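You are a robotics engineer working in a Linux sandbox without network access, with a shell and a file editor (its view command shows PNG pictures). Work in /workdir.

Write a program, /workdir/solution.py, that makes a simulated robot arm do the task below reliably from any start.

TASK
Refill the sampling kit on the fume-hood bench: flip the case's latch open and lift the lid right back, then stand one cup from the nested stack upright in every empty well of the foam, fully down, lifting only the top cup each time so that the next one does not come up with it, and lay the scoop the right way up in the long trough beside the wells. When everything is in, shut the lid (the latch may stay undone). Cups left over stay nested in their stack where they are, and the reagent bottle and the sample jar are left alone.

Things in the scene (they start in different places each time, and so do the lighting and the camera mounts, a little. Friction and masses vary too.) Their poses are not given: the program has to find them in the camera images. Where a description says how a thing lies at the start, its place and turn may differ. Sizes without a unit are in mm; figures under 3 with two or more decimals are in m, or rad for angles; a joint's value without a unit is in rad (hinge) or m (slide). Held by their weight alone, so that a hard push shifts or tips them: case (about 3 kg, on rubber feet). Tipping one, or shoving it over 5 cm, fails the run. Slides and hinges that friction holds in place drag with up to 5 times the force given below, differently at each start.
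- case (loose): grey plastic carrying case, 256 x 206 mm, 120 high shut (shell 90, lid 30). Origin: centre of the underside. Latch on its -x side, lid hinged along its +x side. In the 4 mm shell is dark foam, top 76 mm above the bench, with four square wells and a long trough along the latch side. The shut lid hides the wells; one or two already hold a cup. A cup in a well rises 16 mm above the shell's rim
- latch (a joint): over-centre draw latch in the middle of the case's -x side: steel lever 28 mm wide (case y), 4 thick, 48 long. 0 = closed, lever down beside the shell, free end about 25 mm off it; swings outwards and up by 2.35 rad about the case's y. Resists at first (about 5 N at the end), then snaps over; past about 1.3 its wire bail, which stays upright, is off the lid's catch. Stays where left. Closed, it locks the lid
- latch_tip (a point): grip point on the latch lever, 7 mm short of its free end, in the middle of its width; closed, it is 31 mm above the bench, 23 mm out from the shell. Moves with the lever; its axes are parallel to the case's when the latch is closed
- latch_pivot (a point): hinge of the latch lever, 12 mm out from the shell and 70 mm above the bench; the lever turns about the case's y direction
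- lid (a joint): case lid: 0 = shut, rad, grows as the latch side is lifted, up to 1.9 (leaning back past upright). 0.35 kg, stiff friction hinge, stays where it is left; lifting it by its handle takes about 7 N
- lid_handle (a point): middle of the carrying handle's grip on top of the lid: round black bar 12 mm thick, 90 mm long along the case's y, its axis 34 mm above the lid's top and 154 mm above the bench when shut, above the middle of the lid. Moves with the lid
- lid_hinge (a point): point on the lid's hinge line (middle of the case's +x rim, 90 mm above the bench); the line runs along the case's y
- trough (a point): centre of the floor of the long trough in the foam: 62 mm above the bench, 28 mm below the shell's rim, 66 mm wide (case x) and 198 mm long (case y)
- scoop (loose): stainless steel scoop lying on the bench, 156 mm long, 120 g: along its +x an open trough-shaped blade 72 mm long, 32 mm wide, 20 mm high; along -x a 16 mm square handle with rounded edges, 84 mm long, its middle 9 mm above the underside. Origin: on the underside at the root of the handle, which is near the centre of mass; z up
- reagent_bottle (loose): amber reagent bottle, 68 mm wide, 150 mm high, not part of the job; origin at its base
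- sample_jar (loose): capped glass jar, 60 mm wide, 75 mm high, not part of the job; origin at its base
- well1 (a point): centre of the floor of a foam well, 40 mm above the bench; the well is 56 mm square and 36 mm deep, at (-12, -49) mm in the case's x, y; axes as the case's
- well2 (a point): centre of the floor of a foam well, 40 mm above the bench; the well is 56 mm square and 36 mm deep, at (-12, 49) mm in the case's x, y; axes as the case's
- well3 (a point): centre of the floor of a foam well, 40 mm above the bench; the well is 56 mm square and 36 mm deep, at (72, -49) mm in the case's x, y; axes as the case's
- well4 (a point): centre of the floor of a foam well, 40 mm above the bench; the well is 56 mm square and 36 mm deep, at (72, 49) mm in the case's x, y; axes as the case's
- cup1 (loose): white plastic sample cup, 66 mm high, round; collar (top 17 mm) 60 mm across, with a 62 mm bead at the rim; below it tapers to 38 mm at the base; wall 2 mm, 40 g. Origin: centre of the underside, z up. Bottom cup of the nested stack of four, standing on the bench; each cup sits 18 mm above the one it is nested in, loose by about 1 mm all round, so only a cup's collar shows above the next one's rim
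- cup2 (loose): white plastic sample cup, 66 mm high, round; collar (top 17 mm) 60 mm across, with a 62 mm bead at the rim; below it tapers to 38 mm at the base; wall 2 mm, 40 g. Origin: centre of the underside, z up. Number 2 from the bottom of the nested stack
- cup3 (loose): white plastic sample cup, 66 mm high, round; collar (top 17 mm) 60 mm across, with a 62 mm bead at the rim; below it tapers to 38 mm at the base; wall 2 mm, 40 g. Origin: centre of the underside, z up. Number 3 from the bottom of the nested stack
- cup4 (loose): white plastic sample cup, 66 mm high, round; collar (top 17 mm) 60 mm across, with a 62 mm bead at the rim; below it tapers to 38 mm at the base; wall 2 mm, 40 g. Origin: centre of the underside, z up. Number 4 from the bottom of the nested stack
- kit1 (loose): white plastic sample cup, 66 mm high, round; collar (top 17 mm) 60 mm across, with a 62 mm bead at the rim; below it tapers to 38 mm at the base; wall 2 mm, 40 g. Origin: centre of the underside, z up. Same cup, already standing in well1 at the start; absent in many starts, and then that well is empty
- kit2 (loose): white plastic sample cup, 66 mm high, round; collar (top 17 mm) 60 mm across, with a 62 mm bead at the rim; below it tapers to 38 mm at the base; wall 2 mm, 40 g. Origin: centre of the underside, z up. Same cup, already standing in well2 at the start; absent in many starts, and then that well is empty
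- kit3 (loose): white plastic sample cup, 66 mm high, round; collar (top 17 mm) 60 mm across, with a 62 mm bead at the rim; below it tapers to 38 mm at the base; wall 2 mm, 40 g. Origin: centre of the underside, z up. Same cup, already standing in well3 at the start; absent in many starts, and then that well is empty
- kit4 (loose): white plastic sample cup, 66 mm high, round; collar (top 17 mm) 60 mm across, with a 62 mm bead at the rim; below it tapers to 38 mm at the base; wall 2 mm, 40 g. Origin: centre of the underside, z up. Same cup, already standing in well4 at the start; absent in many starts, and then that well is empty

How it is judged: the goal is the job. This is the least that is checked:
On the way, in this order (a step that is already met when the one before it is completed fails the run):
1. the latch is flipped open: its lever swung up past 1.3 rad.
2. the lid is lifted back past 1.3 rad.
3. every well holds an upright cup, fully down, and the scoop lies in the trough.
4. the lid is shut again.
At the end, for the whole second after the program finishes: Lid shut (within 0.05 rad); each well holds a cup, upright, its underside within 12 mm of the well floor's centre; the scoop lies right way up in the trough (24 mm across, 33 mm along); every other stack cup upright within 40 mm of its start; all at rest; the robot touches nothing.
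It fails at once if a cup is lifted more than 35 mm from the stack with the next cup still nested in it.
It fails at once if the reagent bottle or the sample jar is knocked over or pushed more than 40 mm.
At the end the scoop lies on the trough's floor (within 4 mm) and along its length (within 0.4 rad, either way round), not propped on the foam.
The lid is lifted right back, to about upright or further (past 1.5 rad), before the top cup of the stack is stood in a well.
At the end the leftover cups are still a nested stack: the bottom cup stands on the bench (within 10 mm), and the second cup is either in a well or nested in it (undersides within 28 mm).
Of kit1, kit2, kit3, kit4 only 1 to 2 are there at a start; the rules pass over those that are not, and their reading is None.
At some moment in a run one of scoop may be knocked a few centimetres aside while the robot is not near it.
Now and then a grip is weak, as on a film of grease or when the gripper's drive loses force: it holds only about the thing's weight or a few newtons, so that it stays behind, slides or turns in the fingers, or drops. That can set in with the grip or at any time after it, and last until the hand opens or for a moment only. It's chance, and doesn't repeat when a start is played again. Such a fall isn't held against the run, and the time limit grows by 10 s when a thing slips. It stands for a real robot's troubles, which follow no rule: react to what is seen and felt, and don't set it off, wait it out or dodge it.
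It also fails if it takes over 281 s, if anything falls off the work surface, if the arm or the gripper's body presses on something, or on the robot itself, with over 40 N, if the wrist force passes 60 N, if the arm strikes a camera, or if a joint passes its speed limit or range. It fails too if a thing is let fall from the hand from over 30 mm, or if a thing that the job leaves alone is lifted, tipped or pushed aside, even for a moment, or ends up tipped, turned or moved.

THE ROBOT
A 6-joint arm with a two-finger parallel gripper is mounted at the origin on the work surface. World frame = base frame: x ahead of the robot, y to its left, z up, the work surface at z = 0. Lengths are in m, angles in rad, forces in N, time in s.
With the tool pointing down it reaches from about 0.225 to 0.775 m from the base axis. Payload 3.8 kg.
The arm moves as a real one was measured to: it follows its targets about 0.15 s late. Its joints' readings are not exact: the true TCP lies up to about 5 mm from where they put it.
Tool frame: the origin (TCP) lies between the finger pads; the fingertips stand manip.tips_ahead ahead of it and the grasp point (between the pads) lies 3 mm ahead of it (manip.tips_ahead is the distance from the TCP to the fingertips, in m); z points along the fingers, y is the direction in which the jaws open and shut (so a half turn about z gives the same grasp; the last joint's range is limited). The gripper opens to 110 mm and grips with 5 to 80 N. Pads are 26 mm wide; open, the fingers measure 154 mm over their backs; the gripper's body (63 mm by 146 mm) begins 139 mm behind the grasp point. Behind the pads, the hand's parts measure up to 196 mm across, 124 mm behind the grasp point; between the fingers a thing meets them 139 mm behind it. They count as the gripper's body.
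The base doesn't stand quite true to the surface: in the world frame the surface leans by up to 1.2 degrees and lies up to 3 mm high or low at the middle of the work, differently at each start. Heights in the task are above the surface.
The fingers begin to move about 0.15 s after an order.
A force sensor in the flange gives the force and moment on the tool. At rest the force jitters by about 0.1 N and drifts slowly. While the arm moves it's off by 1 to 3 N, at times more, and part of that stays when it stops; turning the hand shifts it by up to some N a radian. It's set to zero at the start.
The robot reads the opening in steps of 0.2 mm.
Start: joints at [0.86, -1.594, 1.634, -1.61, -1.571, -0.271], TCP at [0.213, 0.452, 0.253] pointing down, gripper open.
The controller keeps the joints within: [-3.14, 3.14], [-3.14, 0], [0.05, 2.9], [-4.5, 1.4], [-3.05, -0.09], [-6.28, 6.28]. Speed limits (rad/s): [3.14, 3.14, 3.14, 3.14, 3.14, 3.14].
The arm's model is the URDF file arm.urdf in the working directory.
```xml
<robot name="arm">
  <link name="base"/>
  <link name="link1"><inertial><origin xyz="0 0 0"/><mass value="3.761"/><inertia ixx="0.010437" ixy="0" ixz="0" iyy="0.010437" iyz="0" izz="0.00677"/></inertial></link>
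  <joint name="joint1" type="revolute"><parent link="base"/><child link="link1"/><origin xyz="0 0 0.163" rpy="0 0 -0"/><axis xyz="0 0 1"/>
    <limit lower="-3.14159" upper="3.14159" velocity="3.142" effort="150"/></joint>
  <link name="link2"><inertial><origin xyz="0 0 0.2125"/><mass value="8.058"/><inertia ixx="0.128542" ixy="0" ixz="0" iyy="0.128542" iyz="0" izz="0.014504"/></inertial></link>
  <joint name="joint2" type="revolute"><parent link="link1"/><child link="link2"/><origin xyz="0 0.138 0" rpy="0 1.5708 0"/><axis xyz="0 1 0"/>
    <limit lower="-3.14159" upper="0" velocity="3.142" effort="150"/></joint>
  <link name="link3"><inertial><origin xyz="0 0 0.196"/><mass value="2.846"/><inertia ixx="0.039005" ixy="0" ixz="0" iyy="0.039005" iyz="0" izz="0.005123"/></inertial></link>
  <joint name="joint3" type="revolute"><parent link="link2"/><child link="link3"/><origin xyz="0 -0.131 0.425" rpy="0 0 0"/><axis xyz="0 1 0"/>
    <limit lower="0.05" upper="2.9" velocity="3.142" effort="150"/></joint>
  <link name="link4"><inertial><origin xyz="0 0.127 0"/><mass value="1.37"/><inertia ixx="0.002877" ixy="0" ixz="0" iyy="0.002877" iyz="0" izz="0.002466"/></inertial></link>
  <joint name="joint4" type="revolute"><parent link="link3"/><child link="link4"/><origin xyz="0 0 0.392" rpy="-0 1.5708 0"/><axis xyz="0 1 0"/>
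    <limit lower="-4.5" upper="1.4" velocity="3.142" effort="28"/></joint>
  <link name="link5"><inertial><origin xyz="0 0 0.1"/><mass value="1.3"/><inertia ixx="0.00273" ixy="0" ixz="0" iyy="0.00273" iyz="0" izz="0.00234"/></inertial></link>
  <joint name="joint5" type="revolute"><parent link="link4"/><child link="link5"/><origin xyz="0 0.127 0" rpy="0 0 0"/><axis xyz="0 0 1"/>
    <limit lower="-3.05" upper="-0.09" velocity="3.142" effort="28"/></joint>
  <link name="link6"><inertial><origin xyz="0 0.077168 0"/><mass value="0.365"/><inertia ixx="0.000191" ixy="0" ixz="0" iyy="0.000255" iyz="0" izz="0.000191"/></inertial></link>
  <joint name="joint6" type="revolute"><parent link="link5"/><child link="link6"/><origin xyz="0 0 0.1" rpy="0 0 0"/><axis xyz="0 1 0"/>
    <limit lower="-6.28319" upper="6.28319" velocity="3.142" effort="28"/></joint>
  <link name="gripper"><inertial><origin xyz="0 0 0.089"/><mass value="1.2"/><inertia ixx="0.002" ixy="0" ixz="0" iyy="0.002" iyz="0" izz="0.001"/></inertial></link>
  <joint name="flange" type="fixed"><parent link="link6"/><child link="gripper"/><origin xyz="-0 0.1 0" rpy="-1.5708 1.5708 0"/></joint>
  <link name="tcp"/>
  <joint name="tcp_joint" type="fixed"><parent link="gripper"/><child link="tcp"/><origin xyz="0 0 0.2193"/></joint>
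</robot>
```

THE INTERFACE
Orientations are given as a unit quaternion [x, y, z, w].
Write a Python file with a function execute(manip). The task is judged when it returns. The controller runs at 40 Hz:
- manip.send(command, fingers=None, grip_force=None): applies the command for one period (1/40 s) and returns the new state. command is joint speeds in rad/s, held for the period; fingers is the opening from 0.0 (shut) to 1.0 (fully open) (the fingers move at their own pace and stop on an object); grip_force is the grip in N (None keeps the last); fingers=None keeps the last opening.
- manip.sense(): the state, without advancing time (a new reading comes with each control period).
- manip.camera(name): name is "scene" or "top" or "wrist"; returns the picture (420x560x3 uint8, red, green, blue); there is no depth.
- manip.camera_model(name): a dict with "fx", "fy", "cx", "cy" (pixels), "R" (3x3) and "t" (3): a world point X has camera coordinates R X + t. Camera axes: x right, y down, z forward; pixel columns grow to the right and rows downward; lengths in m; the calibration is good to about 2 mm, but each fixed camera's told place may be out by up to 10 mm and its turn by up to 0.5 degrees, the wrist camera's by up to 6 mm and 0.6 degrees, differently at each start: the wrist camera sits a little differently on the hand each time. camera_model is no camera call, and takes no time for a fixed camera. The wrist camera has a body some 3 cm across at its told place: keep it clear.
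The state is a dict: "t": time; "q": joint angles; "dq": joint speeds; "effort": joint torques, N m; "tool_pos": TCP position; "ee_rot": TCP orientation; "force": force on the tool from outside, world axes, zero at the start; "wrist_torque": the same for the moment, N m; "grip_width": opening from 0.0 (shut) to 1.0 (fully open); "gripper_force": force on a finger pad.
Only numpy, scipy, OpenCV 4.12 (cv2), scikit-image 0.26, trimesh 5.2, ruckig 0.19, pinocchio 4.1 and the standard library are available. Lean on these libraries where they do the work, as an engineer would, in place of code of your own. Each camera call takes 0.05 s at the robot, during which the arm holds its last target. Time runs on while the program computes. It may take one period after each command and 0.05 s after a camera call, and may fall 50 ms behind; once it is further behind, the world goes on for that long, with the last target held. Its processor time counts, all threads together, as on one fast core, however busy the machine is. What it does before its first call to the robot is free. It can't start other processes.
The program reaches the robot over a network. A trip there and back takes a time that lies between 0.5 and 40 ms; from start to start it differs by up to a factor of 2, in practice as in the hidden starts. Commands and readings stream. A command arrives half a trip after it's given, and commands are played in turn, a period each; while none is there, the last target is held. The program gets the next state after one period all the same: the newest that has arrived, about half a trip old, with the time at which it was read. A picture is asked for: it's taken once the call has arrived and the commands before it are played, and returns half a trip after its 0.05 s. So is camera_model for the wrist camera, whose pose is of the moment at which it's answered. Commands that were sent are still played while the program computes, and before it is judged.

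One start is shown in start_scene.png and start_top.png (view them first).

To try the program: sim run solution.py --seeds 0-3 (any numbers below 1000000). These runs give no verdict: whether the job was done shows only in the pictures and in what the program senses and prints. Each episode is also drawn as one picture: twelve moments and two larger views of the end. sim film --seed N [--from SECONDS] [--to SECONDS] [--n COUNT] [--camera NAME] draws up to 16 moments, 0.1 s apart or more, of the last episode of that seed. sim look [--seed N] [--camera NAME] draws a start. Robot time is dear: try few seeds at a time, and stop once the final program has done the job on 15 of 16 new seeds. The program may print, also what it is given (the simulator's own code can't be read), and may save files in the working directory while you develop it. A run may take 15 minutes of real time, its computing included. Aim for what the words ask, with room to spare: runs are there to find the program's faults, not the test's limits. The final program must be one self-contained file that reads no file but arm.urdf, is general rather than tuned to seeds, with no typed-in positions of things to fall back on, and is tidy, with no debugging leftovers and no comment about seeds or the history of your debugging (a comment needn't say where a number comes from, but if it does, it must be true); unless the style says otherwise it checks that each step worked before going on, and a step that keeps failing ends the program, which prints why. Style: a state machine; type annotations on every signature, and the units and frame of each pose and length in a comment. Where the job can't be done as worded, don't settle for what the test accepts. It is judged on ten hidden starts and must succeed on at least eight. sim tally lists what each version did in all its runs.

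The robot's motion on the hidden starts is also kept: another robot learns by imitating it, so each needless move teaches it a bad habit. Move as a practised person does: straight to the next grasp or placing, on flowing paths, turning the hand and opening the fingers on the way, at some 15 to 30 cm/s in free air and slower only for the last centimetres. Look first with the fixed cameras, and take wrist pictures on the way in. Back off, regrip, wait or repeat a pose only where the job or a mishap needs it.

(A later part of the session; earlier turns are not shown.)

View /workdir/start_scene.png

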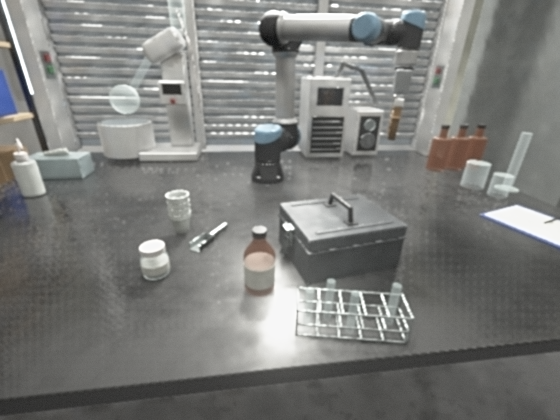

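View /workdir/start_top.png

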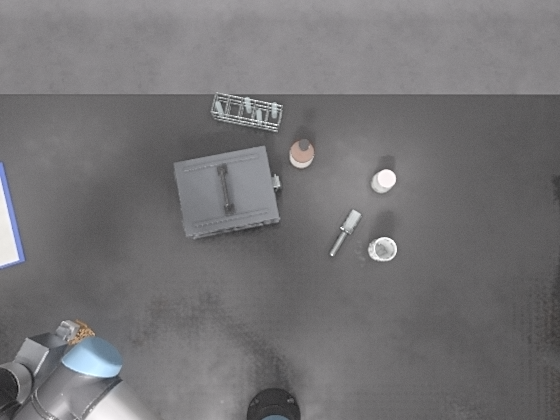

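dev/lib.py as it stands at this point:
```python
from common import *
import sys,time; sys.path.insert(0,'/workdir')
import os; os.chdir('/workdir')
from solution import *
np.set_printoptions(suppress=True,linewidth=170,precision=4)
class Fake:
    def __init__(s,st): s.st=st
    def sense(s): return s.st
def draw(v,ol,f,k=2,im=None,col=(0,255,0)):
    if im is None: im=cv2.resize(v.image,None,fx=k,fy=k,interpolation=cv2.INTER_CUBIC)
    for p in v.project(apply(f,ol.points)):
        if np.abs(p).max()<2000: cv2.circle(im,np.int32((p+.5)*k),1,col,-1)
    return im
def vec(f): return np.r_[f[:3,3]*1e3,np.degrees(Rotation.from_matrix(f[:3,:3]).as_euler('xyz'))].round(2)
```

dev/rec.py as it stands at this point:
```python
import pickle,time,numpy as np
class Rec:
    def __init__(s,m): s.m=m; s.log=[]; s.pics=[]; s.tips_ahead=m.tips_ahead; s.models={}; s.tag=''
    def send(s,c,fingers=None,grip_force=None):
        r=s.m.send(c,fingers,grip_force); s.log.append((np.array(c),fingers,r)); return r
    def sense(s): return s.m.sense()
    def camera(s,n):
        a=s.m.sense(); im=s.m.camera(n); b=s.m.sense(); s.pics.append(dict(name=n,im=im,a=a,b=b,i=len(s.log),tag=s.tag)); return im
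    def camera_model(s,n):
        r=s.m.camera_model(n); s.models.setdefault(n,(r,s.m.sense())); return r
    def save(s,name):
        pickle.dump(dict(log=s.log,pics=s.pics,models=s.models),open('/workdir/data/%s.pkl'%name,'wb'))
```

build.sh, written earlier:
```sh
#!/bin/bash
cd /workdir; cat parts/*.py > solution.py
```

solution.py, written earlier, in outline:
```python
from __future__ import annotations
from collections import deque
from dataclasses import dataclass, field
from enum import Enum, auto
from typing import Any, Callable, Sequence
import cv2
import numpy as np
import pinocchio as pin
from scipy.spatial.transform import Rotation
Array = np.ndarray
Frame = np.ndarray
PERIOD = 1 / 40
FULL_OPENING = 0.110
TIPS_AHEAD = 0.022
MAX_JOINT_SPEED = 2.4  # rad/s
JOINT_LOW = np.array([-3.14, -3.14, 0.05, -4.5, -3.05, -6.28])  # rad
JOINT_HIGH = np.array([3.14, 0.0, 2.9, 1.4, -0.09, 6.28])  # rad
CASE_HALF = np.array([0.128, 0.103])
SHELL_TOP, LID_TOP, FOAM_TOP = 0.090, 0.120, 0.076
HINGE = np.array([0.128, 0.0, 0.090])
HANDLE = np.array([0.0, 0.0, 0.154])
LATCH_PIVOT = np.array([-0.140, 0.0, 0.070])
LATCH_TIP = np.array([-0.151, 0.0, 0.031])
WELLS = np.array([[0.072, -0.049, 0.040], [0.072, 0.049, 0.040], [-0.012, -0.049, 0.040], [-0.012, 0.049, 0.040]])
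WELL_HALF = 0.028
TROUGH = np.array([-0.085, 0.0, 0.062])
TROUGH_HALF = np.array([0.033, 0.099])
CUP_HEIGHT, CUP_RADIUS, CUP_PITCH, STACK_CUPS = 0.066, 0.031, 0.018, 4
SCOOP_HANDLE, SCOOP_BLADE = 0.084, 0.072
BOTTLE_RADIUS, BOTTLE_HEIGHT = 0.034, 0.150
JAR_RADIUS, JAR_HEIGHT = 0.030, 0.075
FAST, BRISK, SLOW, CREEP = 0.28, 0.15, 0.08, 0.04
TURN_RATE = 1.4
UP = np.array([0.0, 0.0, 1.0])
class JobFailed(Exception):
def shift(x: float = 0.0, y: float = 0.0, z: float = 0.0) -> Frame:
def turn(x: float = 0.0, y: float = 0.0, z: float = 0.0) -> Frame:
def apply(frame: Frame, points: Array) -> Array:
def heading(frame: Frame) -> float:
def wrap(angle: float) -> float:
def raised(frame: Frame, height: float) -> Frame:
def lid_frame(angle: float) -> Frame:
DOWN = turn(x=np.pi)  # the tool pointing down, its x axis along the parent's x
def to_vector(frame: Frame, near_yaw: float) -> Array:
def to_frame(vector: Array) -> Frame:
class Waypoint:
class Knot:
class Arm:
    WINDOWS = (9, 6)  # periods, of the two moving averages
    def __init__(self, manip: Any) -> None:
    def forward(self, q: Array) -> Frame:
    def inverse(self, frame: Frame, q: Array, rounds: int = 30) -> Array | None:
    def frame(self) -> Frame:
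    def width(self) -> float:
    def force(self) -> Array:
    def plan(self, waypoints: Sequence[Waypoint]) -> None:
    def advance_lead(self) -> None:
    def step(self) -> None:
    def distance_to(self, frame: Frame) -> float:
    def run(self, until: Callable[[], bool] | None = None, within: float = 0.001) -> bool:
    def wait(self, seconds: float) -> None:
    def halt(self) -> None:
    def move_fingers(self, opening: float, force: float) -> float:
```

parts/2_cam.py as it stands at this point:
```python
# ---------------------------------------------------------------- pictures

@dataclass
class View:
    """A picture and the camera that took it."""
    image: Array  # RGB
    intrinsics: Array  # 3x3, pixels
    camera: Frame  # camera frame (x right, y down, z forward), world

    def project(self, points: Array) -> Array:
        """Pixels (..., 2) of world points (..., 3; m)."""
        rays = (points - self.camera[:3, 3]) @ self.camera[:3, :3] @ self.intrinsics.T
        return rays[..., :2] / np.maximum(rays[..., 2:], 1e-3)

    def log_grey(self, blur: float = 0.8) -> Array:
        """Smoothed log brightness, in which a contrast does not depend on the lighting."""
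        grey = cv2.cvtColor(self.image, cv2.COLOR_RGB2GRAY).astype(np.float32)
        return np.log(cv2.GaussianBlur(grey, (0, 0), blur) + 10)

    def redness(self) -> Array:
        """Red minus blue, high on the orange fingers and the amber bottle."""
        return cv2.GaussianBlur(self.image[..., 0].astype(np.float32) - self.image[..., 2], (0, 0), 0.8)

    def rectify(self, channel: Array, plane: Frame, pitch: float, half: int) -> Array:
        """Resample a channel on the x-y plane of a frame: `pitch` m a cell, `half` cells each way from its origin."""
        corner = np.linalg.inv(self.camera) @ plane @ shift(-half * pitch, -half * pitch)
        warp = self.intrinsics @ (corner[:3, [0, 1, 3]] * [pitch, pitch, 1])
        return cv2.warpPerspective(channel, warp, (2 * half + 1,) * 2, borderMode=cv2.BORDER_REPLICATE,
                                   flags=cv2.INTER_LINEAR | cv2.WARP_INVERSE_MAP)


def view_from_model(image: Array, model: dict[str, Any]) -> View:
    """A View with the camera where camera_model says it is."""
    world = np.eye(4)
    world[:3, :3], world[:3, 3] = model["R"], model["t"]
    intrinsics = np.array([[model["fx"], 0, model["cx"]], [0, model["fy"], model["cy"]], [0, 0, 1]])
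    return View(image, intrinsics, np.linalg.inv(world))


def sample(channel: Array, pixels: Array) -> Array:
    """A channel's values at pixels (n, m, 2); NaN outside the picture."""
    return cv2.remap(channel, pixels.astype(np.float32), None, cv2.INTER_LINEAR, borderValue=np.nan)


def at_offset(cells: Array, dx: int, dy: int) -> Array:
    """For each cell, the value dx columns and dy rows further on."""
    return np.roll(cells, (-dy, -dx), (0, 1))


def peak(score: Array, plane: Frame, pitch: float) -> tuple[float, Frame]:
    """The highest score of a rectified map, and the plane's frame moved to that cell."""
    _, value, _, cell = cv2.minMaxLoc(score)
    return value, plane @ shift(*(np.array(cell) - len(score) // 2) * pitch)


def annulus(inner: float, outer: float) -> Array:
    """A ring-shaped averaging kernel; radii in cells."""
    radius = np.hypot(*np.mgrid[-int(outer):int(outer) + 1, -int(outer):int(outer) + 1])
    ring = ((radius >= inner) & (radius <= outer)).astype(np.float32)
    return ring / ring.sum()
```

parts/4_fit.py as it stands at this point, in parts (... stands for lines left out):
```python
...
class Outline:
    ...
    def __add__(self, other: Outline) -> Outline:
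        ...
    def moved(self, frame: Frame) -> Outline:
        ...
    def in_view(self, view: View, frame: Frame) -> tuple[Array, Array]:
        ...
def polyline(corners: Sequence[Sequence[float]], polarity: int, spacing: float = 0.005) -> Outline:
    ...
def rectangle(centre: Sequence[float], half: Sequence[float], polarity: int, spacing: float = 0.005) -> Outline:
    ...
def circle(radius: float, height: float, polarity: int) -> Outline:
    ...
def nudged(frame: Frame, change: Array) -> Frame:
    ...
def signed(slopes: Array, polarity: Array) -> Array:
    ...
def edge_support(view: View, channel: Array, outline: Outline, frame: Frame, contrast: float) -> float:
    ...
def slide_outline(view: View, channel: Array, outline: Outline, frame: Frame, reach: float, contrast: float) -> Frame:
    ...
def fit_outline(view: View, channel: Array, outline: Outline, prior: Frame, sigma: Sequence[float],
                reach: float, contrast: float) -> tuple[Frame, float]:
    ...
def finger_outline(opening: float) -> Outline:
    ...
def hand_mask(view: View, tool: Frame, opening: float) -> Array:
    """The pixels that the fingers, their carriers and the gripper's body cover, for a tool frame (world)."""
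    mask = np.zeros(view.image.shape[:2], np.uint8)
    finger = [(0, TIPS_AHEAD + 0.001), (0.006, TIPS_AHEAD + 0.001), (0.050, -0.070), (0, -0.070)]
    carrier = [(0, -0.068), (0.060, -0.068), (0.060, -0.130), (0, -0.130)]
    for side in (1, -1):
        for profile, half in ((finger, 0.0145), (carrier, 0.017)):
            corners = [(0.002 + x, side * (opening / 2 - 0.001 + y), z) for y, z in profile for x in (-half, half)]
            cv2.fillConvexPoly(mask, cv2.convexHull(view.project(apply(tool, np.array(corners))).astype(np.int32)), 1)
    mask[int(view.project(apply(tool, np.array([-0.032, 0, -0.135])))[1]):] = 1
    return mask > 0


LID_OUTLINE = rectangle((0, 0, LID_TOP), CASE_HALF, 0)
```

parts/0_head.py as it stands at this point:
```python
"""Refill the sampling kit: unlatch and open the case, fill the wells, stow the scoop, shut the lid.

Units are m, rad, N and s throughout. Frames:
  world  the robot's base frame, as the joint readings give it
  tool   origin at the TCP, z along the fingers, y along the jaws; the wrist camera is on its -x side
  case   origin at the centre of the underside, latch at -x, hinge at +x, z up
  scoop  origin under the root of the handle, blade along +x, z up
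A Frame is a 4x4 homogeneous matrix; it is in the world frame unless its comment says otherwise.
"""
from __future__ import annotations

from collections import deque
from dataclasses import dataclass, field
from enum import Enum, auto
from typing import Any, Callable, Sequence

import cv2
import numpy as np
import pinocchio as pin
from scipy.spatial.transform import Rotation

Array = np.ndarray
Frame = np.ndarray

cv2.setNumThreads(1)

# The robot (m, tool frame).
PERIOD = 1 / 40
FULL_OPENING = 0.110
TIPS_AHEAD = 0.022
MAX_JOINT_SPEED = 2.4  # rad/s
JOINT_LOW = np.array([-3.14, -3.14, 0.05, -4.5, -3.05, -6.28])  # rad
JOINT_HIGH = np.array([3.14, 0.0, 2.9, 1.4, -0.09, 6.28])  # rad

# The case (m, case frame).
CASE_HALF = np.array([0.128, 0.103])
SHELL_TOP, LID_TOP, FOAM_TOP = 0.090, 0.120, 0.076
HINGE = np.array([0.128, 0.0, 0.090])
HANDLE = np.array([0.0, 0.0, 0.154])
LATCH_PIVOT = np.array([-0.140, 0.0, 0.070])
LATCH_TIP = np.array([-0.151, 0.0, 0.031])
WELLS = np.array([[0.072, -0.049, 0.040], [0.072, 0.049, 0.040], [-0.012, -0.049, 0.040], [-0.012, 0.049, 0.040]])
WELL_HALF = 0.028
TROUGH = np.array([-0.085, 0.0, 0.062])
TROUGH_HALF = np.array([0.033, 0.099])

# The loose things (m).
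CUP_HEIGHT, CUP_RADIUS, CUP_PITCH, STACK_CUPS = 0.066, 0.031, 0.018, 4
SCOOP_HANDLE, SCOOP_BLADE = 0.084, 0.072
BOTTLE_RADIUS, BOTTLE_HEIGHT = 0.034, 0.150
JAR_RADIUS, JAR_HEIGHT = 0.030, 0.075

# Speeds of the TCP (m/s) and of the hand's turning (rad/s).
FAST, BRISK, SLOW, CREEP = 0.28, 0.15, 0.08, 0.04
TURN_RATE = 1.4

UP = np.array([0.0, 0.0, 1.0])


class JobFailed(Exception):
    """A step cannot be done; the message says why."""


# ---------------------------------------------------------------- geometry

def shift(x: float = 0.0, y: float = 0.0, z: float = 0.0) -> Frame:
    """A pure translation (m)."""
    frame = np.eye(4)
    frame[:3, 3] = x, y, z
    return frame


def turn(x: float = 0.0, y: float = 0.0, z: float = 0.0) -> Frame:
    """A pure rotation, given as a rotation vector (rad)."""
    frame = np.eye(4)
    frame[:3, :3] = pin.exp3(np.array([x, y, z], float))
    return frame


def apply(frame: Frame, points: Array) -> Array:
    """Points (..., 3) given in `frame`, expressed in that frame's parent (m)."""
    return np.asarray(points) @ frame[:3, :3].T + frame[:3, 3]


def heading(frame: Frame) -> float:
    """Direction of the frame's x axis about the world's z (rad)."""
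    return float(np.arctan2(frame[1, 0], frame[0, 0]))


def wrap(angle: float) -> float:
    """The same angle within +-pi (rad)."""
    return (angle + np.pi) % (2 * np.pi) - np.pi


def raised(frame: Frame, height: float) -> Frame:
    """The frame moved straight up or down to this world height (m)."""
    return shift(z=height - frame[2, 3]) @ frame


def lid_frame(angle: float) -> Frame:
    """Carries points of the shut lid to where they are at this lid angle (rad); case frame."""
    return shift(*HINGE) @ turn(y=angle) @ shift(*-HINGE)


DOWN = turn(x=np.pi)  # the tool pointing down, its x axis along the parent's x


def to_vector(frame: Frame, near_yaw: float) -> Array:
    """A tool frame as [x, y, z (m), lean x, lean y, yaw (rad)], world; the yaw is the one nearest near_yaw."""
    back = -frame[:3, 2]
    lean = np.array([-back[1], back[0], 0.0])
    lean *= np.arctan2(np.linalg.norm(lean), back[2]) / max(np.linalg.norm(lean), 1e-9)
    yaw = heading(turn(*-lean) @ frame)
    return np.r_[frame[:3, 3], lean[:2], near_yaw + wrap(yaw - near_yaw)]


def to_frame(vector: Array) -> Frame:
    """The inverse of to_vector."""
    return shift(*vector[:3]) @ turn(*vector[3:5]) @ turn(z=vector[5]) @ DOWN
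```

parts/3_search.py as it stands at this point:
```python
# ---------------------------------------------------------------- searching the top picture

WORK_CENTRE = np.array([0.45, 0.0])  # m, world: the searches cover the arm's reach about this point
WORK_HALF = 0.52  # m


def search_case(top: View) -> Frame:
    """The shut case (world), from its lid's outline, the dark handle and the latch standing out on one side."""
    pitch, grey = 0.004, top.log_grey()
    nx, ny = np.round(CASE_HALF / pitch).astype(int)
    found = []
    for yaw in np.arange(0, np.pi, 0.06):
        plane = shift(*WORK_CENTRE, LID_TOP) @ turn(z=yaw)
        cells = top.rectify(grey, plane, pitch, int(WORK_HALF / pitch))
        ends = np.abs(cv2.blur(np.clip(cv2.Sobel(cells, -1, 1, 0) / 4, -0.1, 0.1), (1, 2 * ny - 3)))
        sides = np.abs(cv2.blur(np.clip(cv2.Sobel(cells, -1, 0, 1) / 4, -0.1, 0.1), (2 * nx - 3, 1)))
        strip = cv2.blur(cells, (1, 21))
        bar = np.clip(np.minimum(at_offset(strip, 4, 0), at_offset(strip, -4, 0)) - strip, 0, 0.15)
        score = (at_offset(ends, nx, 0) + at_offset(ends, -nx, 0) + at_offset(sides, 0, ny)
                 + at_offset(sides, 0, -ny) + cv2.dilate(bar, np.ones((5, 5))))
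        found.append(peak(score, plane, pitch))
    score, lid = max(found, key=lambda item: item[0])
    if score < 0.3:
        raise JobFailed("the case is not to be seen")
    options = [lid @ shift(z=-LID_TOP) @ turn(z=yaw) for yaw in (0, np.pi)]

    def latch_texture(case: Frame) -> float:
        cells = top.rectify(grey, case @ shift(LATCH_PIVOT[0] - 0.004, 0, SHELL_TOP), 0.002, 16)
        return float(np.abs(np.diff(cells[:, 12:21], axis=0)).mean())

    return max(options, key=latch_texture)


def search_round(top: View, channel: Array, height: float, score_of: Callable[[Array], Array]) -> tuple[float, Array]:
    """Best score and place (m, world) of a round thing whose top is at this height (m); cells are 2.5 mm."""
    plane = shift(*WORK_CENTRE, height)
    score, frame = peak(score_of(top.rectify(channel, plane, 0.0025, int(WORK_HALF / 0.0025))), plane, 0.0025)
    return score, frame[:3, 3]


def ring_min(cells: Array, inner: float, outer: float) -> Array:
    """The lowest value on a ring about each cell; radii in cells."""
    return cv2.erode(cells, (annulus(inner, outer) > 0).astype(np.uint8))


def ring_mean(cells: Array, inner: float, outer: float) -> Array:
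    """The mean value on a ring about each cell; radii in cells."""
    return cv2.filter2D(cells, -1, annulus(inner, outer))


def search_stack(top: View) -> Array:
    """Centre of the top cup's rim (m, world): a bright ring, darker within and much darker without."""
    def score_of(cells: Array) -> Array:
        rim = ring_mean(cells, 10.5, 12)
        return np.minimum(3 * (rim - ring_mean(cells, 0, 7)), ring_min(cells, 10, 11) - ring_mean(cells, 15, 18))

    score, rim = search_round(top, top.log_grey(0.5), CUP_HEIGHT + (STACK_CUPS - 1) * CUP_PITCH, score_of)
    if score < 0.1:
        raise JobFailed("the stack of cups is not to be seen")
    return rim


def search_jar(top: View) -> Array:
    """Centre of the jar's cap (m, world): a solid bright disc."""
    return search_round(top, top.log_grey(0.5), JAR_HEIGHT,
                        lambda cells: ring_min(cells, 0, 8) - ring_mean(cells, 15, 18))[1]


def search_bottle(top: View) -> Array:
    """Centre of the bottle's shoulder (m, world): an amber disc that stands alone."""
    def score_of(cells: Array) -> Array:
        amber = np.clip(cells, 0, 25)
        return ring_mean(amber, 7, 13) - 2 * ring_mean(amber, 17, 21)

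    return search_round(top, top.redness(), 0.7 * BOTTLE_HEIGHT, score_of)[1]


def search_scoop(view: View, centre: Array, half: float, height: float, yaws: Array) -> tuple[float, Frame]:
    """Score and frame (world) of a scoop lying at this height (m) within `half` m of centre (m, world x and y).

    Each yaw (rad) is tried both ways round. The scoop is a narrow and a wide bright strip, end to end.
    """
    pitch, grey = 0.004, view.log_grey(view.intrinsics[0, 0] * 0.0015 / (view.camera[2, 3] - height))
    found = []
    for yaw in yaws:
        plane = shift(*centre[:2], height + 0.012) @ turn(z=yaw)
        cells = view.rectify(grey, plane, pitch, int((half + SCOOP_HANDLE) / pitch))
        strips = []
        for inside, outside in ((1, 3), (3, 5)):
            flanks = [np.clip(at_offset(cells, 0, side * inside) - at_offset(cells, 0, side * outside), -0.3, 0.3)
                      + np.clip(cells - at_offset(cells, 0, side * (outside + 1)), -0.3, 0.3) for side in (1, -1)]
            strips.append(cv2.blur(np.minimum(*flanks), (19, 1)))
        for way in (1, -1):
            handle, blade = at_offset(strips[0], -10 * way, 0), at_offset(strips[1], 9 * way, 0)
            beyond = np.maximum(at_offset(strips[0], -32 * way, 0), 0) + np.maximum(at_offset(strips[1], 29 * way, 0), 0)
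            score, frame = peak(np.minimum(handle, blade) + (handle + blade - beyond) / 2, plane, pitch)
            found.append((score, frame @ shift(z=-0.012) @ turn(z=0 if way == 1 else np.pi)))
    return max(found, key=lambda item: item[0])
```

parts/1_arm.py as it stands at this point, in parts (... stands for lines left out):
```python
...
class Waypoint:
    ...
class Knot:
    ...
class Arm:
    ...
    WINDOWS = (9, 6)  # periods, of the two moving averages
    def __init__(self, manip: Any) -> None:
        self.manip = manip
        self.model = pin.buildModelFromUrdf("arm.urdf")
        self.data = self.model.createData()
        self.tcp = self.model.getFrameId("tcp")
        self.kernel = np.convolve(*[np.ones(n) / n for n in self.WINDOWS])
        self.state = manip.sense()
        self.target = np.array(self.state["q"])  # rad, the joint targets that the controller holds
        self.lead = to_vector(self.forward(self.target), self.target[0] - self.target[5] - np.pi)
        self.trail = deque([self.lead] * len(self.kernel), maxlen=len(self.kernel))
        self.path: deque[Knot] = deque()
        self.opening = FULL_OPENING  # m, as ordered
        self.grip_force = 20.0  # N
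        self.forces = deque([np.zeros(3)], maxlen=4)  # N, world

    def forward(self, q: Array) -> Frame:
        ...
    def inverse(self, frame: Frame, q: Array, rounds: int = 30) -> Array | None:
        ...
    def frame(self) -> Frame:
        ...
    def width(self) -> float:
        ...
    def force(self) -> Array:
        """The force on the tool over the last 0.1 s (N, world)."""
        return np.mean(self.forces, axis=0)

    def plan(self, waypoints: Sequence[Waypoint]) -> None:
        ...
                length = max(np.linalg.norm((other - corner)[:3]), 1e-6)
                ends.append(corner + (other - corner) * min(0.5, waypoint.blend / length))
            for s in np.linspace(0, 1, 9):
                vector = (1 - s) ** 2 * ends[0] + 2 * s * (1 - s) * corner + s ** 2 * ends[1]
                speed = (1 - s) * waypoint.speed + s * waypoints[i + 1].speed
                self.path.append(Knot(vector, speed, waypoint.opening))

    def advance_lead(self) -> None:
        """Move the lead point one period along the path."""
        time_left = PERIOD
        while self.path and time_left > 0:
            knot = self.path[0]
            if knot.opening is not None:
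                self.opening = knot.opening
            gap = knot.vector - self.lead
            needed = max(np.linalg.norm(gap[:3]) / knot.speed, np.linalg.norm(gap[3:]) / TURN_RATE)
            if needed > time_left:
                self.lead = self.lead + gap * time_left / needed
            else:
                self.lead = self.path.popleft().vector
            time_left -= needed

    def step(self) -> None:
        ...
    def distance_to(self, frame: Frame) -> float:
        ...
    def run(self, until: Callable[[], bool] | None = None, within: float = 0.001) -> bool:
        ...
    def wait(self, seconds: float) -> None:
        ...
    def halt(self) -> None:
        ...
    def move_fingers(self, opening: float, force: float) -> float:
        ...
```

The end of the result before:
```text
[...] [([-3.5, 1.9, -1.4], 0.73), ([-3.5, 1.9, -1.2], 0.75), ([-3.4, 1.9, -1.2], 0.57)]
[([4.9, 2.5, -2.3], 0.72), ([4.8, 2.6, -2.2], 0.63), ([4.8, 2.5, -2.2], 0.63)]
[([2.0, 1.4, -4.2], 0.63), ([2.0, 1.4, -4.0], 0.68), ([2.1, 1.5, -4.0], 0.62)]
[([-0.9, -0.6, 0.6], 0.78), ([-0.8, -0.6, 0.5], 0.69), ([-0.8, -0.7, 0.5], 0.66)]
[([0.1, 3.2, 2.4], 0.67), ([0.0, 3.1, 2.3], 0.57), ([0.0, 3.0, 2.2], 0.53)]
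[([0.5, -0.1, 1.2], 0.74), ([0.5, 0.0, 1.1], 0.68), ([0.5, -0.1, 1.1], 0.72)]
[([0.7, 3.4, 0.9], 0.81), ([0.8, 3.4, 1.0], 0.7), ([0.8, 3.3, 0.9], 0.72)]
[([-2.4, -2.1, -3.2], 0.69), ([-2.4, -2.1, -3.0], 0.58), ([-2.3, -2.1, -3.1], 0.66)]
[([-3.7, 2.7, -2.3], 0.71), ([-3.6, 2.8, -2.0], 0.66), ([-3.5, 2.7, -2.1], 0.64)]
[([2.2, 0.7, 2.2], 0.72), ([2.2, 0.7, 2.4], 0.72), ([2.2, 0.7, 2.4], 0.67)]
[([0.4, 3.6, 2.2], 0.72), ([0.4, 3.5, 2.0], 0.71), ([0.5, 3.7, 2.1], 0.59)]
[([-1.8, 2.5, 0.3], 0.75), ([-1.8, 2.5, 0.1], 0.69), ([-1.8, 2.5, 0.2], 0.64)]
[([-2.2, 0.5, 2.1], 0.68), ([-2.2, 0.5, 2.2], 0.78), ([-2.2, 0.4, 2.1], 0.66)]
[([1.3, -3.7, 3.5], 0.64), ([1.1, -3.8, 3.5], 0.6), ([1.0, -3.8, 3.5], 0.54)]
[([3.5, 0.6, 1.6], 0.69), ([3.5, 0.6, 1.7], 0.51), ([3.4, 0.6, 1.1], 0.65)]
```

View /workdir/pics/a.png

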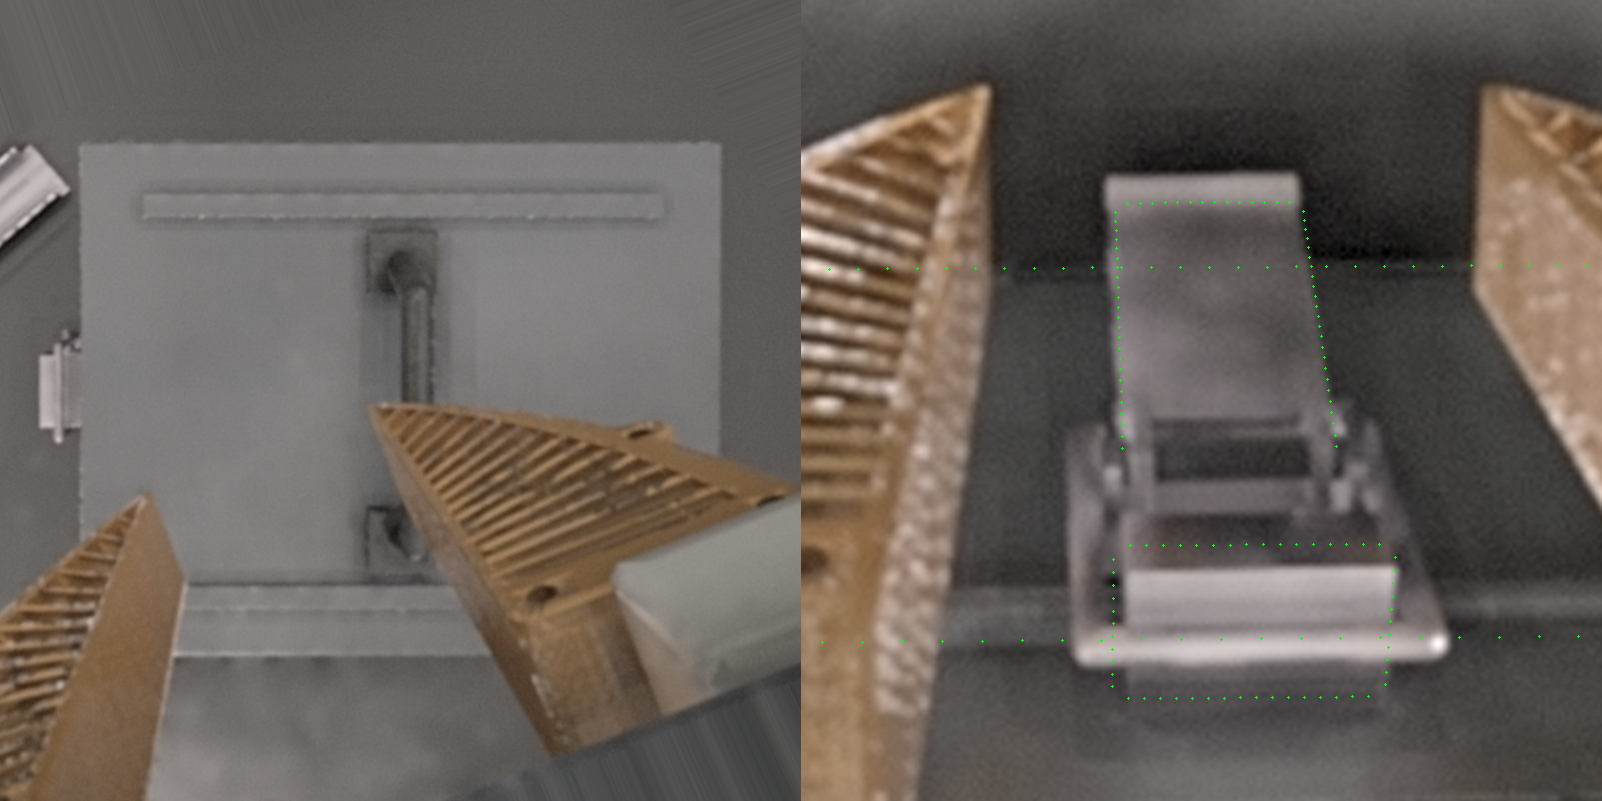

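```bash
cd /workdir/dev; cat > t6.py <<'E'
from lib import *
a=Arm(Fake(load()[0]['s']))
def box(x,y0,y1,z0,z1): return np.array([(i,j,k) for i in np.linspace(-x,x,3) for j in np.linspace(y0,y1,9) for k in np.linspace(z0,z1,9)])
def hand(op):
    P=[box(.0315,-.073,.073,-.136,-.219),np.array([[-.08,.016,-.2],[-.065,.03,-.21],[-.065,0,-.21],[-.08,.03,-.215],[-.08,0,-.215]])]
    for s in(1,-1):
        P.append(box(.017,s*op/2,s*(op/2+.043),-.07,-.136)); P.append(np.array([(x,s*(op/2+.004+.46*(.022-z)),z) for x in(-.013,.013) for z in np.linspace(.022,-.06,9)]))
    return np.vstack(P)
def seg(P,A,B):
    t=np.clip((P-A)@(B-A)/((B-A)@(B-A)),0,1); return np.linalg.norm(P-A-t[:,None]*(B-A),axis=1).min()
for cx,cy,yaw in [(.585,.268,1.35),(.547,.317,1.45),(.651,.108,1.4),(.62,.3,1.35),(.414,.253,1.75),(.49,.16,1.4),(.6,.19,1.75)]:
  c=shift(cx,cy)@turn(z=yaw); print(cx,cy,yaw)
  for th,rho in((0,25),(1.65,55),(1.75,55),(1.75,60),(1.85,58)):
    o=[]
    for b in (15,25,35,45):
        rel=shift(*HANDLE)@turn(y=-np.radians(rho))@turn(x=-np.radians(b))@turn(z=np.pi/2)@DOWN@shift(z=-.002)
        T=c@lid_frame(th)@rel; q=a.inverse(T,np.array([0.3,-1.2,1.4,-1.7,-1.57,0.3]),100)
        if q is None: o.append('   --------------------   '); continue
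        P=apply(rel,hand(.028)); lidc=(np.linalg.norm(np.maximum(np.abs(P-[0,0,.105])-[.128,.103,.015],0),axis=1)).min()
        a.forward(q); J=[a.data.oMi[i].homogeneous for i in range(7)]; W=apply(T,hand(.028))
        d=min(seg(W,J[3][:3,3],J[4][:3,3])-.04,seg(W,apply(J[4],[0,-.02,0]),J[5][:3,3])-.042)
        o.append('q3 %.2f q5 %.2f l%2d s%3d  '%(q[2],q[4],lidc*1e3,d*1e3))
    print('  %.2f'%th,rho,*o)
E
python3 t6.py
```

```text
0.585 0.268 1.35
  0.00 25 q3 1.96 q5 -1.24 l 5 s 75   q3 2.09 q5 -1.34 l 4 s 73   q3 2.20 q5 -1.47 l 4 s 67   q3 2.28 q5 -1.62 l 5 s 61  
  1.65 55    --------------------       --------------------    q3 0.70 q5 -2.44 l 5 s 10   q3 1.01 q5 -2.56 l 5 s -2  
  1.75 55    --------------------       --------------------    q3 0.48 q5 -2.49 l 5 s  7   q3 0.88 q5 -2.61 l 5 s -5  
  1.75 60    --------------------       --------------------    q3 0.62 q5 -2.45 l 6 s 10   q3 0.95 q5 -2.57 l 3 s -2  
  1.85 58    --------------------       --------------------    q3 0.27 q5 -2.51 l 6 s  5   q3 0.79 q5 -2.63 l 5 s -5  
0.547 0.317 1.45
  0.00 25 q3 1.99 q5 -1.24 l 5 s 75   q3 2.12 q5 -1.33 l 4 s 73   q3 2.23 q5 -1.46 l 4 s 68   q3 2.31 q5 -1.61 l 5 s 61  
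  1.65 55    --------------------    q3 0.32 q5 -2.31 l 5 s 18   q3 0.77 q5 -2.44 l 5 s 10   q3 1.06 q5 -2.56 l 5 s -2  
  1.75 55    --------------------       --------------------    q3 0.58 q5 -2.49 l 5 s  7   q3 0.94 q5 -2.61 l 5 s -5  
  1.75 60    --------------------       --------------------    q3 0.70 q5 -2.45 l 6 s 10   q3 1.01 q5 -2.57 l 3 s -2  
  1.85 58    --------------------       --------------------    q3 0.42 q5 -2.51 l 6 s  5   q3 0.85 q5 -2.63 l 5 s -5  
0.651 0.108 1.4
  0.00 25 q3 1.83 q5 -1.13 l 5 s 79   q3 2.00 q5 -1.14 l 4 s 79   q3 2.15 q5 -1.18 l 4 s 78   q3 2.27 q5 -1.24 l 5 s 77  
  1.65 55 q3 0.62 q5 -2.26 l 6 s 19   q3 0.97 q5 -2.36 l 5 s  9   q3 1.24 q5 -2.45 l 5 s  3   q3 1.45 q5 -2.52 l 5 s  8  
  1.75 55 q3 0.43 q5 -2.33 l 6 s 15   q3 0.86 q5 -2.43 l 5 s  5   q3 1.16 q5 -2.53 l 5 s  0   q3 1.39 q5 -2.60 l 5 s  6  
  1.75 60 q3 0.56 q5 -2.27 l 7 s 19   q3 0.93 q5 -2.37 l 6 s  9   q3 1.20 q5 -2.46 l 6 s  2   q3 1.42 q5 -2.54 l 3 s  6  
  1.85 58 q3 0.24 q5 -2.35 l 6 s 15   q3 0.78 q5 -2.46 l 6 s  3   q3 1.10 q5 -2.56 l 6 s -3   q3 1.35 q5 -2.64 l 5 s  5  
0.62 0.3 1.35
  0.00 25 q3 1.84 q5 -1.26 l 5 s 74   q3 1.97 q5 -1.37 l 4 s 71   q3 2.08 q5 -1.50 l 4 s 65   q3 2.15 q5 -1.66 l 5 s 59  
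  1.65 55    --------------------       --------------------    q3 0.22 q5 -2.44 l 5 s 10   q3 0.75 q5 -2.56 l 5 s -2  
  1.75 55    --------------------       --------------------       --------------------    q3 0.57 q5 -2.61 l 5 s -5  
  1.75 60    --------------------       --------------------       --------------------    q3 0.68 q5 -2.57 l 3 s -3  
  1.85 58    --------------------       --------------------       --------------------    q3 0.42 q5 -2.63 l 5 s -6  
0.414 0.253 1.75
  0.00 25 q3 2.24 q5 -1.09 l 5 s 78   q3 2.40 q5 -1.07 l 4 s 79   q3 2.56 q5 -1.06 l 4 s 79   q3 2.71 q5 -1.08 l 5 s 79  
  1.65 55 q3 1.26 q5 -2.23 l 6 s 25   q3 1.46 q5 -2.34 l 5 s 15   q3 1.64 q5 -2.46 l 5 s  4   q3 1.83 q5 -2.56 l 5 s -3  
  1.75 55 q3 1.17 q5 -2.28 l 6 s 21   q3 1.37 q5 -2.40 l 5 s 13   q3 1.57 q5 -2.51 l 5 s  1   q3 1.76 q5 -2.62 l 5 s -6  
  1.75 60 q3 1.23 q5 -2.23 l 7 s 24   q3 1.43 q5 -2.35 l 6 s 15   q3 1.61 q5 -2.46 l 6 s  4   q3 1.80 q5 -2.57 l 3 s -4  
  1.85 58 q3 1.11 q5 -2.30 l 6 s 19   q3 1.32 q5 -2.42 l 6 s 11   q3 1.52 q5 -2.54 l 6 s  0   q3 1.72 q5 -2.65 l 5 s -8  
0.49 0.16 1.4
  0.00 25 q3 2.22 q5 -1.13 l 5 s 79   q3 2.37 q5 -1.15 l 4 s 78   q3 2.51 q5 -1.21 l 4 s 77   q3 2.63 q5 -1.30 l 5 s 76  
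  1.65 55 q3 1.01 q5 -2.21 l 6 s 26   q3 1.23 q5 -2.33 l 5 s 17   q3 1.43 q5 -2.45 l 5 s  7   q3 1.63 q5 -2.56 l 5 s -4  
  1.75 55 q3 0.88 q5 -2.26 l 6 s 23   q3 1.12 q5 -2.38 l 5 s 14   q3 1.34 q5 -2.50 l 5 s  5   q3 1.55 q5 -2.62 l 5 s -7  
  1.75 60 q3 0.97 q5 -2.21 l 7 s 26   q3 1.19 q5 -2.33 l 6 s 17   q3 1.40 q5 -2.45 l 6 s  7   q3 1.59 q5 -2.57 l 3 s -4  
  1.85 58 q3 0.80 q5 -2.27 l 6 s 22   q3 1.05 q5 -2.40 l 6 s 12   q3 1.28 q5 -2.52 l 6 s  5   q3 1.50 q5 -2.64 l 5 s -7  
0.6 0.19 1.75
  0.00 25 q3 1.83 q5 -1.08 l 5 s 77   q3 2.01 q5 -1.04 l 4 s 78   q3 2.18 q5 -1.01 l 4 s 79   q3 2.32 q5 -1.00 l 5 s 79  
  1.65 55 q3 1.17 q5 -2.29 l 6 s 14   q3 1.41 q5 -2.37 l 5 s 11   q3 1.62 q5 -2.42 l 5 s 14   q3 1.79 q5 -2.45 l 5 s 25  
  1.75 55 q3 1.10 q5 -2.37 l 6 s  9   q3 1.35 q5 -2.45 l 5 s  4   q3 1.57 q5 -2.51 l 5 s 10   q3 1.75 q5 -2.54 l 5 s 25  
  1.75 60 q3 1.14 q5 -2.30 l 7 s 14   q3 1.39 q5 -2.38 l 6 s  9   q3 1.60 q5 -2.44 l 6 s 12   q3 1.77 q5 -2.46 l 3 s 23  
  1.85 58 q3 1.05 q5 -2.40 l 6 s  7   q3 1.32 q5 -2.49 l 6 s  1   q3 1.54 q5 -2.55 l 6 s  7   q3 1.72 q5 -2.58 l 5 s 24
```

```bash
cd /workdir; python3 - <<'E'
import re
def sub(f,a,b):
    s=open(f).read(); assert a in s,(f,a); open(f,'w').write(s.replace(a,b))
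sub('parts/2_cam.py','''    def redness(''','''    def light(self) -> Array:
        """Linear light relative to the picture's median, in which a white thing's edge is not displaced by blur."""
        grey = cv2.cvtColor(self.image, cv2.COLOR_RGB2GRAY).astype(np.float32)
        return self.masked(cv2.GaussianBlur(cv2.pow(grey / float(np.median(grey[::8, ::8])), 2.2), (0, 0), 0.8))

    def masked(self, channel: Array) -> Array:
        """The channel with NaN where the picture is hidden."""
        if self.hidden is not None:
            channel[self.hidden] = np.nan
        return channel

    def redness(''')
sub('parts/2_cam.py','return np.log(cv2.GaussianBlur(grey, (0, 0), blur) + 10)','return self.masked(np.log(cv2.GaussianBlur(grey, (0, 0), blur) + 10))')
sub('parts/2_cam.py','''z forward), world
''','''z forward), world
    hidden: Array | None = None  # pixels that the robot's own hand covers
''')
sub('parts/4_fit.py','''    mask[int(view.project(apply(tool, np.array([-0.032, 0, -0.135])))[1]):] = 1
''','''    mask[WRIST_LAST_ROW:] = 1
''')
sub('parts/4_fit.py','''(0.050, -0.070), (0, -0.070)]
    carrier = [(0, -0.068), (0.060, -0.068), (0.060, -0.130), (0, -0.130)]''','''(0.052, -0.074), (0, -0.074)]
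    carrier = [(0, -0.078), (0.060, -0.078), (0.060, -0.130), (0, -0.130)]''')
sub('parts/0_head.py','''MAX_JOINT_SPEED''','''WRIST_LAST_ROW = 360  # pixels: below this the wrist camera may see the gripper's body
MAX_JOINT_SPEED''')
sub('parts/3_search.py','''def search_bottle(top: View) -> Array:
    """Centre of the bottle's shoulder (m, world): an amber disc that stands alone."""''','''def search_bottle(top: View, tcp: Array) -> Array:
    """Centre of the bottle's shoulder (m, world): an amber disc, away from the orange fingers at tcp (m, world)."""''')
sub('parts/3_search.py','''    return search_round(top, top.redness(), 0.7''','''    redness = cv2.circle(top.redness(), top.project(tcp).astype(int).tolist(), 50, 0, -1)
    return search_round(top, redness, 0.7''')
sub('parts/1_arm.py','''    def advance_lead(''','''    def correct(self, change: Frame) -> None:
        """Move the rest of the path by a small rigid change (world), as when its goal has been seen better."""
        if not self.path:
            self.path.append(Knot(self.lead, SLOW, None))
        for knot in self.path:
            knot.vector = to_vector(change @ to_frame(knot.vector), knot.vector[5])

    def advance_lead(''')
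sub('parts/1_arm.py','''        """The force on the tool over the last 0.1 s (N, world)."""
        return np.mean(self.forces, axis=0)
''','''        """The force on the tool over the last 0.1 s, since the last tare (N, world)."""
        return np.mean(self.forces, axis=0) - self.force_zero

    def tare(self) -> None:
        """Take the present force reading as zero."""
        self.force_zero = np.mean(self.forces, axis=0)
''')
sub('parts/1_arm.py','''maxlen=4)  # N, world
''','''maxlen=4)  # N, world
        self.force_zero = np.zeros(3)  # N, world
''')
sub('parts/4_fit.py','''LID_OUTLINE = rectangle((0, 0, LID_TOP), CASE_HALF, 0)
''','''# Outlines in the case frame, the scoop frame, and a cup's frame at the centre of its rim.
LID_OUTLINE = rectangle((0, 0, LID_TOP), CASE_HALF, 0)
LEVER_OUTLINE = polyline([(-0.142, 0.014, 0.062), (-0.156, 0.014, 0.023), (-0.156, -0.014, 0.023),
                          (-0.142, -0.014, 0.062)], 0, 0.002)
SCOOP_OUTLINE = (polyline([(-0.078, -0.008, 0.012), (-0.004, -0.008, 0.012)], 1, 0.003)
                 + polyline([(-0.004, 0.008, 0.012), (-0.078, 0.008, 0.012)], 1, 0.003)
                 + polyline([(0, -0.016, 0.020), (SCOOP_BLADE, -0.016, 0.020)], 1, 0.003)
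                 + polyline([(SCOOP_BLADE, 0.016, 0.020), (0, 0.016, 0.020)], 1, 0.003)
                 + polyline([(-SCOOP_HANDLE, 0.004, 0.009), (-SCOOP_HANDLE, -0.004, 0.009)], 1, 0.001)
                 + polyline([(SCOOP_BLADE, -0.012, 0.002), (SCOOP_BLADE, 0.012, 0.002)], 1, 0.002))
RIM_OUTLINE = circle(CUP_RADIUS, 0, 1)


class Eyes:
    """The three cameras, placed in the world frame as well as is known."""

    def __init__(self, manip: Any, arm: Arm) -> None:
        self.manip, self.arm = manip, arm
        self.models = {name: manip.camera_model(name) for name in ("top", "scene")}
        self.fixes = {name: np.eye(4) for name in self.models}  # world-frame corrections of the told poses
        told = view_from_model(manip.camera("wrist"), manip.camera_model("wrist"))
        self.intrinsics = told.intrinsics
        self.mount = np.linalg.inv(arm.frame) @ told.camera  # the wrist camera, tool frame
        self.calibrate_mount(told.image)

    def calibrate_mount(self, image: Array) -> None:
        """Correct the wrist camera's told place by where it sees the open fingers."""
        view = View(image, self.intrinsics, np.eye(4))
        redness = view.redness()
        redness[WRIST_LAST_ROW:] = np.nan
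        fingers = finger_outline(self.arm.width).moved(np.linalg.inv(self.mount))
        error, matched = fit_outline(view, redness, fingers, np.eye(4), [0.003] * 3 + [0.005] * 3, 0.008, 6)
        if matched < 0.3:
            raise JobFailed("the wrist camera does not see the fingers")
        self.mount = self.mount @ np.linalg.inv(error)

    def fixed(self, name: str) -> View:
        """A picture from the top or the scene camera."""
        view = view_from_model(self.manip.camera(name), self.models[name])
        view.camera = self.fixes[name] @ view.camera
        return view

    def wrist(self) -> View:
        """A wrist picture, placed by the joint angles at its moment, which is 0.05 s before the next reading."""
        before = self.manip.sense()
        image = self.manip.camera("wrist")
        after = self.manip.sense()
        share = np.clip(1 - 0.05 / max(after["t"] - before["t"], 0.05), 0, 1)
        tool = self.arm.forward((1 - share) * np.array(before["q"]) + share * np.array(after["q"]))
        view = View(image, self.intrinsics, tool @ self.mount)
        view.hidden = hand_mask(view, tool, after["grip_width"] * FULL_OPENING)
        return view
''')
E
./build.sh
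cat > dev/ex2.py <<'E'
import sys; sys.path[:0]=['/workdir','/workdir/dev']
from solution import *
from rec import Rec
np.set_printoptions(suppress=True,precision=3)
def execute(m):
    m=Rec(m); name='ex2_%d'%(abs(m.camera_model('top')['t'][0])*1e5); print(name)
    try:
        a=Arm(m); e=Eyes(m,a); top=e.fixed('top'); e.fixed('scene')
        c=search_case(top); s=search_stack(top)
        c0,q=fit_outline(top,top.log_grey(),LID_OUTLINE,c,[.01,.01,1e-4,1e-4,1e-4,.05],.006,.08)
        def latch(c,ang): 
            p=apply(shift(*LATCH_PIVOT)@turn(y=ang),(LATCH_TIP-LATCH_PIVOT)*.91)
            return c@shift(*p)@shift(-.006,0,.010)@turn(y=-.22)@DOWN
        look=c0@shift(-.03,.04,.26)@turn(z=1.1)@DOWN; g=latch(c0,0)
        a.plan([Waypoint(look,blend=.08),Waypoint(g@shift(z=-.15),blend=.05,opening=.048),Waypoint(g@shift(z=-.03),BRISK),Waypoint(g,SLOW)])
        a.run(lambda:a.distance_to(look)<.09); v=e.wrist()
        c,q=fit_outline(v,v.log_grey(),LID_OUTLINE,c0,[.01,.01,.005,.01,.01,.03],.025,.06); print('lid',q,(c-c0)[:3,3]); assert q>.25
        a.correct(c@np.linalg.inv(c0)); g=latch(c,0)
        a.run(lambda:a.distance_to(g)<.09); v=e.wrist()
        c2,q=fit_outline(v,v.log_grey(),LEVER_OUTLINE,c,[.002,.002,.001,1e-4,1e-4,1e-4],.004,.1); print('lever',q,(c2-c)[:3,3]@c[:3,:3])
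        a.correct(c2@np.linalg.inv(c)); a.tare(); a.run(lambda:np.linalg.norm(a.force)>12,.002); print(a.state['t'],a.force)
        print('w',a.move_fingers(0,15),a.force@c[:3,:3]); e.wrist()
        a.plan([Waypoint(latch(c2,x),SLOW) for x in np.linspace(0,2,21)[1:]])
        i=len(m.log); a.run(lambda:np.linalg.norm(a.force)>30,.003)
        for l in m.log[i::4]: print('  ',(l[2]['force']-a.force_zero)@c[:3,:3],round(l[2]['grip_width']*110,1))
        e.wrist(); a.move_fingers(.044,15)
        def hg(c,th,be=.45):
            rho=.44+(1.05-.44)*th/1.75
            return c@lid_frame(th)@shift(*HANDLE)@turn(y=-rho)@turn(x=-be)@turn(z=np.pi/2)@DOWN@shift(z=-.003)
        g=hg(c,0)
        a.plan([Waypoint(raised(latch(c2,2),.21),blend=.05),Waypoint(g@shift(z=-.08),blend=.04,opening=.04),Waypoint(g@shift(z=-.02),BRISK),Waypoint(g,SLOW)])
        a.run(lambda:a.distance_to(g)<.09); v=e.wrist()
        c3,q=fit_outline(v,v.log_grey(),LID_OUTLINE,c,[.003,.003,.003,.005,.005,.01],.008,.06); print('lid',q,(c3-c)[:3,3])
        a.correct(c3@np.linalg.inv(c)); c=c3; a.tare(); a.run(lambda:np.linalg.norm(a.force)>12,.002); print(a.state['t'],a.force)
        print('w',a.move_fingers(0,25),a.force@c[:3,:3]); e.wrist()
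        TH=1.7
        a.plan([Waypoint(hg(c,x),.12) for x in np.linspace(0,TH,25)[1:]])
        i=len(m.log); r=a.run(lambda:np.linalg.norm(a.force)>38,.002)
        for l in m.log[i::5]: print('  ',(l[2]['force']-a.force_zero)@c[:3,:3],round(l[2]['grip_width']*110,1),round(l[2]['gripper_force'],1))
        e.wrist(); e.fixed('scene'); assert not r
        a.move_fingers(.028,15)
        hov=shift(*s)@shift(z=.11)@turn(z=heading(c))@DOWN
        a.plan([Waypoint(hg(c,TH)@shift(z=-.07),BRISK,.03),Waypoint(c@shift(.16,.15,.36)@turn(x=-.2)@turn(z=1.2)@DOWN,blend=.1),Waypoint(hov,opening=.078)])
        a.wait(.7); e.wrist(); a.run(); e.wrist(); e.fixed('top'); e.fixed('scene')
        for x in (-.03,.07):
            a.plan([Waypoint(c@shift(x,0,.22)@DOWN,opening=.062)]); a.run(); e.wrist()
    finally: m.save(name)
E
sim run dev/ex2.py --seeds 3
```

```text
seed 3: ran (19.61 s, 0.07 s of it while the program computed)
  peaks (forces smoothed over 0.04 s; joint_speed as a share of its limit): {'wrist_N': 16.63, 'joint_speed': 0.39}
  printed:
    ex2_1141
    lid 0.4772317818795208 [0.002 0.007 0.001]
    lever 0.7857142857142857 [-0.002 -0.    -0.   ]
    4.0667 [ 0.788 -0.116 -0.071]
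    w 0.025635475113122173 [-0.154  1.732  1.666]
       [0.023 1.567 1.842] 25.6
       [0.773 1.351 1.055] 25.6
       [ 4.332 -0.207 -3.245] 25.6
       [ 5.544 -1.772 -7.832] 25.6
       [ 5.051 -2.549 -9.183] 25.4
       [ 1.896 -0.64  -8.367] 25.4
       [-2.059 -0.674 -7.464] 25.4
       [-4.147  1.499 -7.664] 25.4
       [-6.18   2.435 -7.413] 25.4
       [-8.862  3.484 -6.19 ] 25.4
       [-9.562  3.297 -5.018] 25.4
       [-10.936   3.317  -1.464] 25.4
       [-11.405   3.953   0.992] 25.2
    lid 0.48343224715919225 [-0.    -0.001  0.002]
    8.4333 [-0.467  0.457  0.236]
    w 0.00906081447963801 [-7.731  1.152 -1.666]
       [-5.947  1.614 -1.129] 9.1 25.0
       [-6.858 -0.927 -4.678] 9.1 25.0
       [-8.441 -3.608 -8.403] 9.1 25.0
       [-12.219   0.324  -5.899] 9.1 25.0
       [-10.487   1.181  -4.864] 9.1 25.0
       [-11.664   1.107  -3.413] 9.1 25.0
       [-11.743   1.546  -2.683] 9.1 25.0
       [-12.566   1.424  -1.104] 9.1 25.0
       [-12.539   2.389   1.195] 9.1 25.0
       [-12.784   2.345   2.072] 9.1 25.0
       [-10.973   1.771   4.222] 9.1 25.0
       [-12.224   1.856   7.523] 9.1 25.0
       [-10.581   1.412   9.029] 9.1 25.0
       [-8.813  0.25  10.139] 9.1 25.0
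       [-8.246 -2.383 11.082] 9.1 25.0
       [-5.789 -5.182 11.731] 9.1 25.0
       [-3.91  -7.476 11.974] 9.1 25.0
       [-3.339 -9.38  12.542] 9.1 25.0
       [ -0.834 -11.403  11.878] 9.1 25.0
       [ -0.547 -10.452  11.461] 9.1 25.0
       [ -1.308 -10.864  10.494] 9.1 25.0
       [ -1.92  -10.476   9.986] 9.1 25.0
       [ -1.587 -10.118  10.282] 9.1 25.0
seed 3 drawn, picture: /workdir/pics/film_26_3.png
1 run
```

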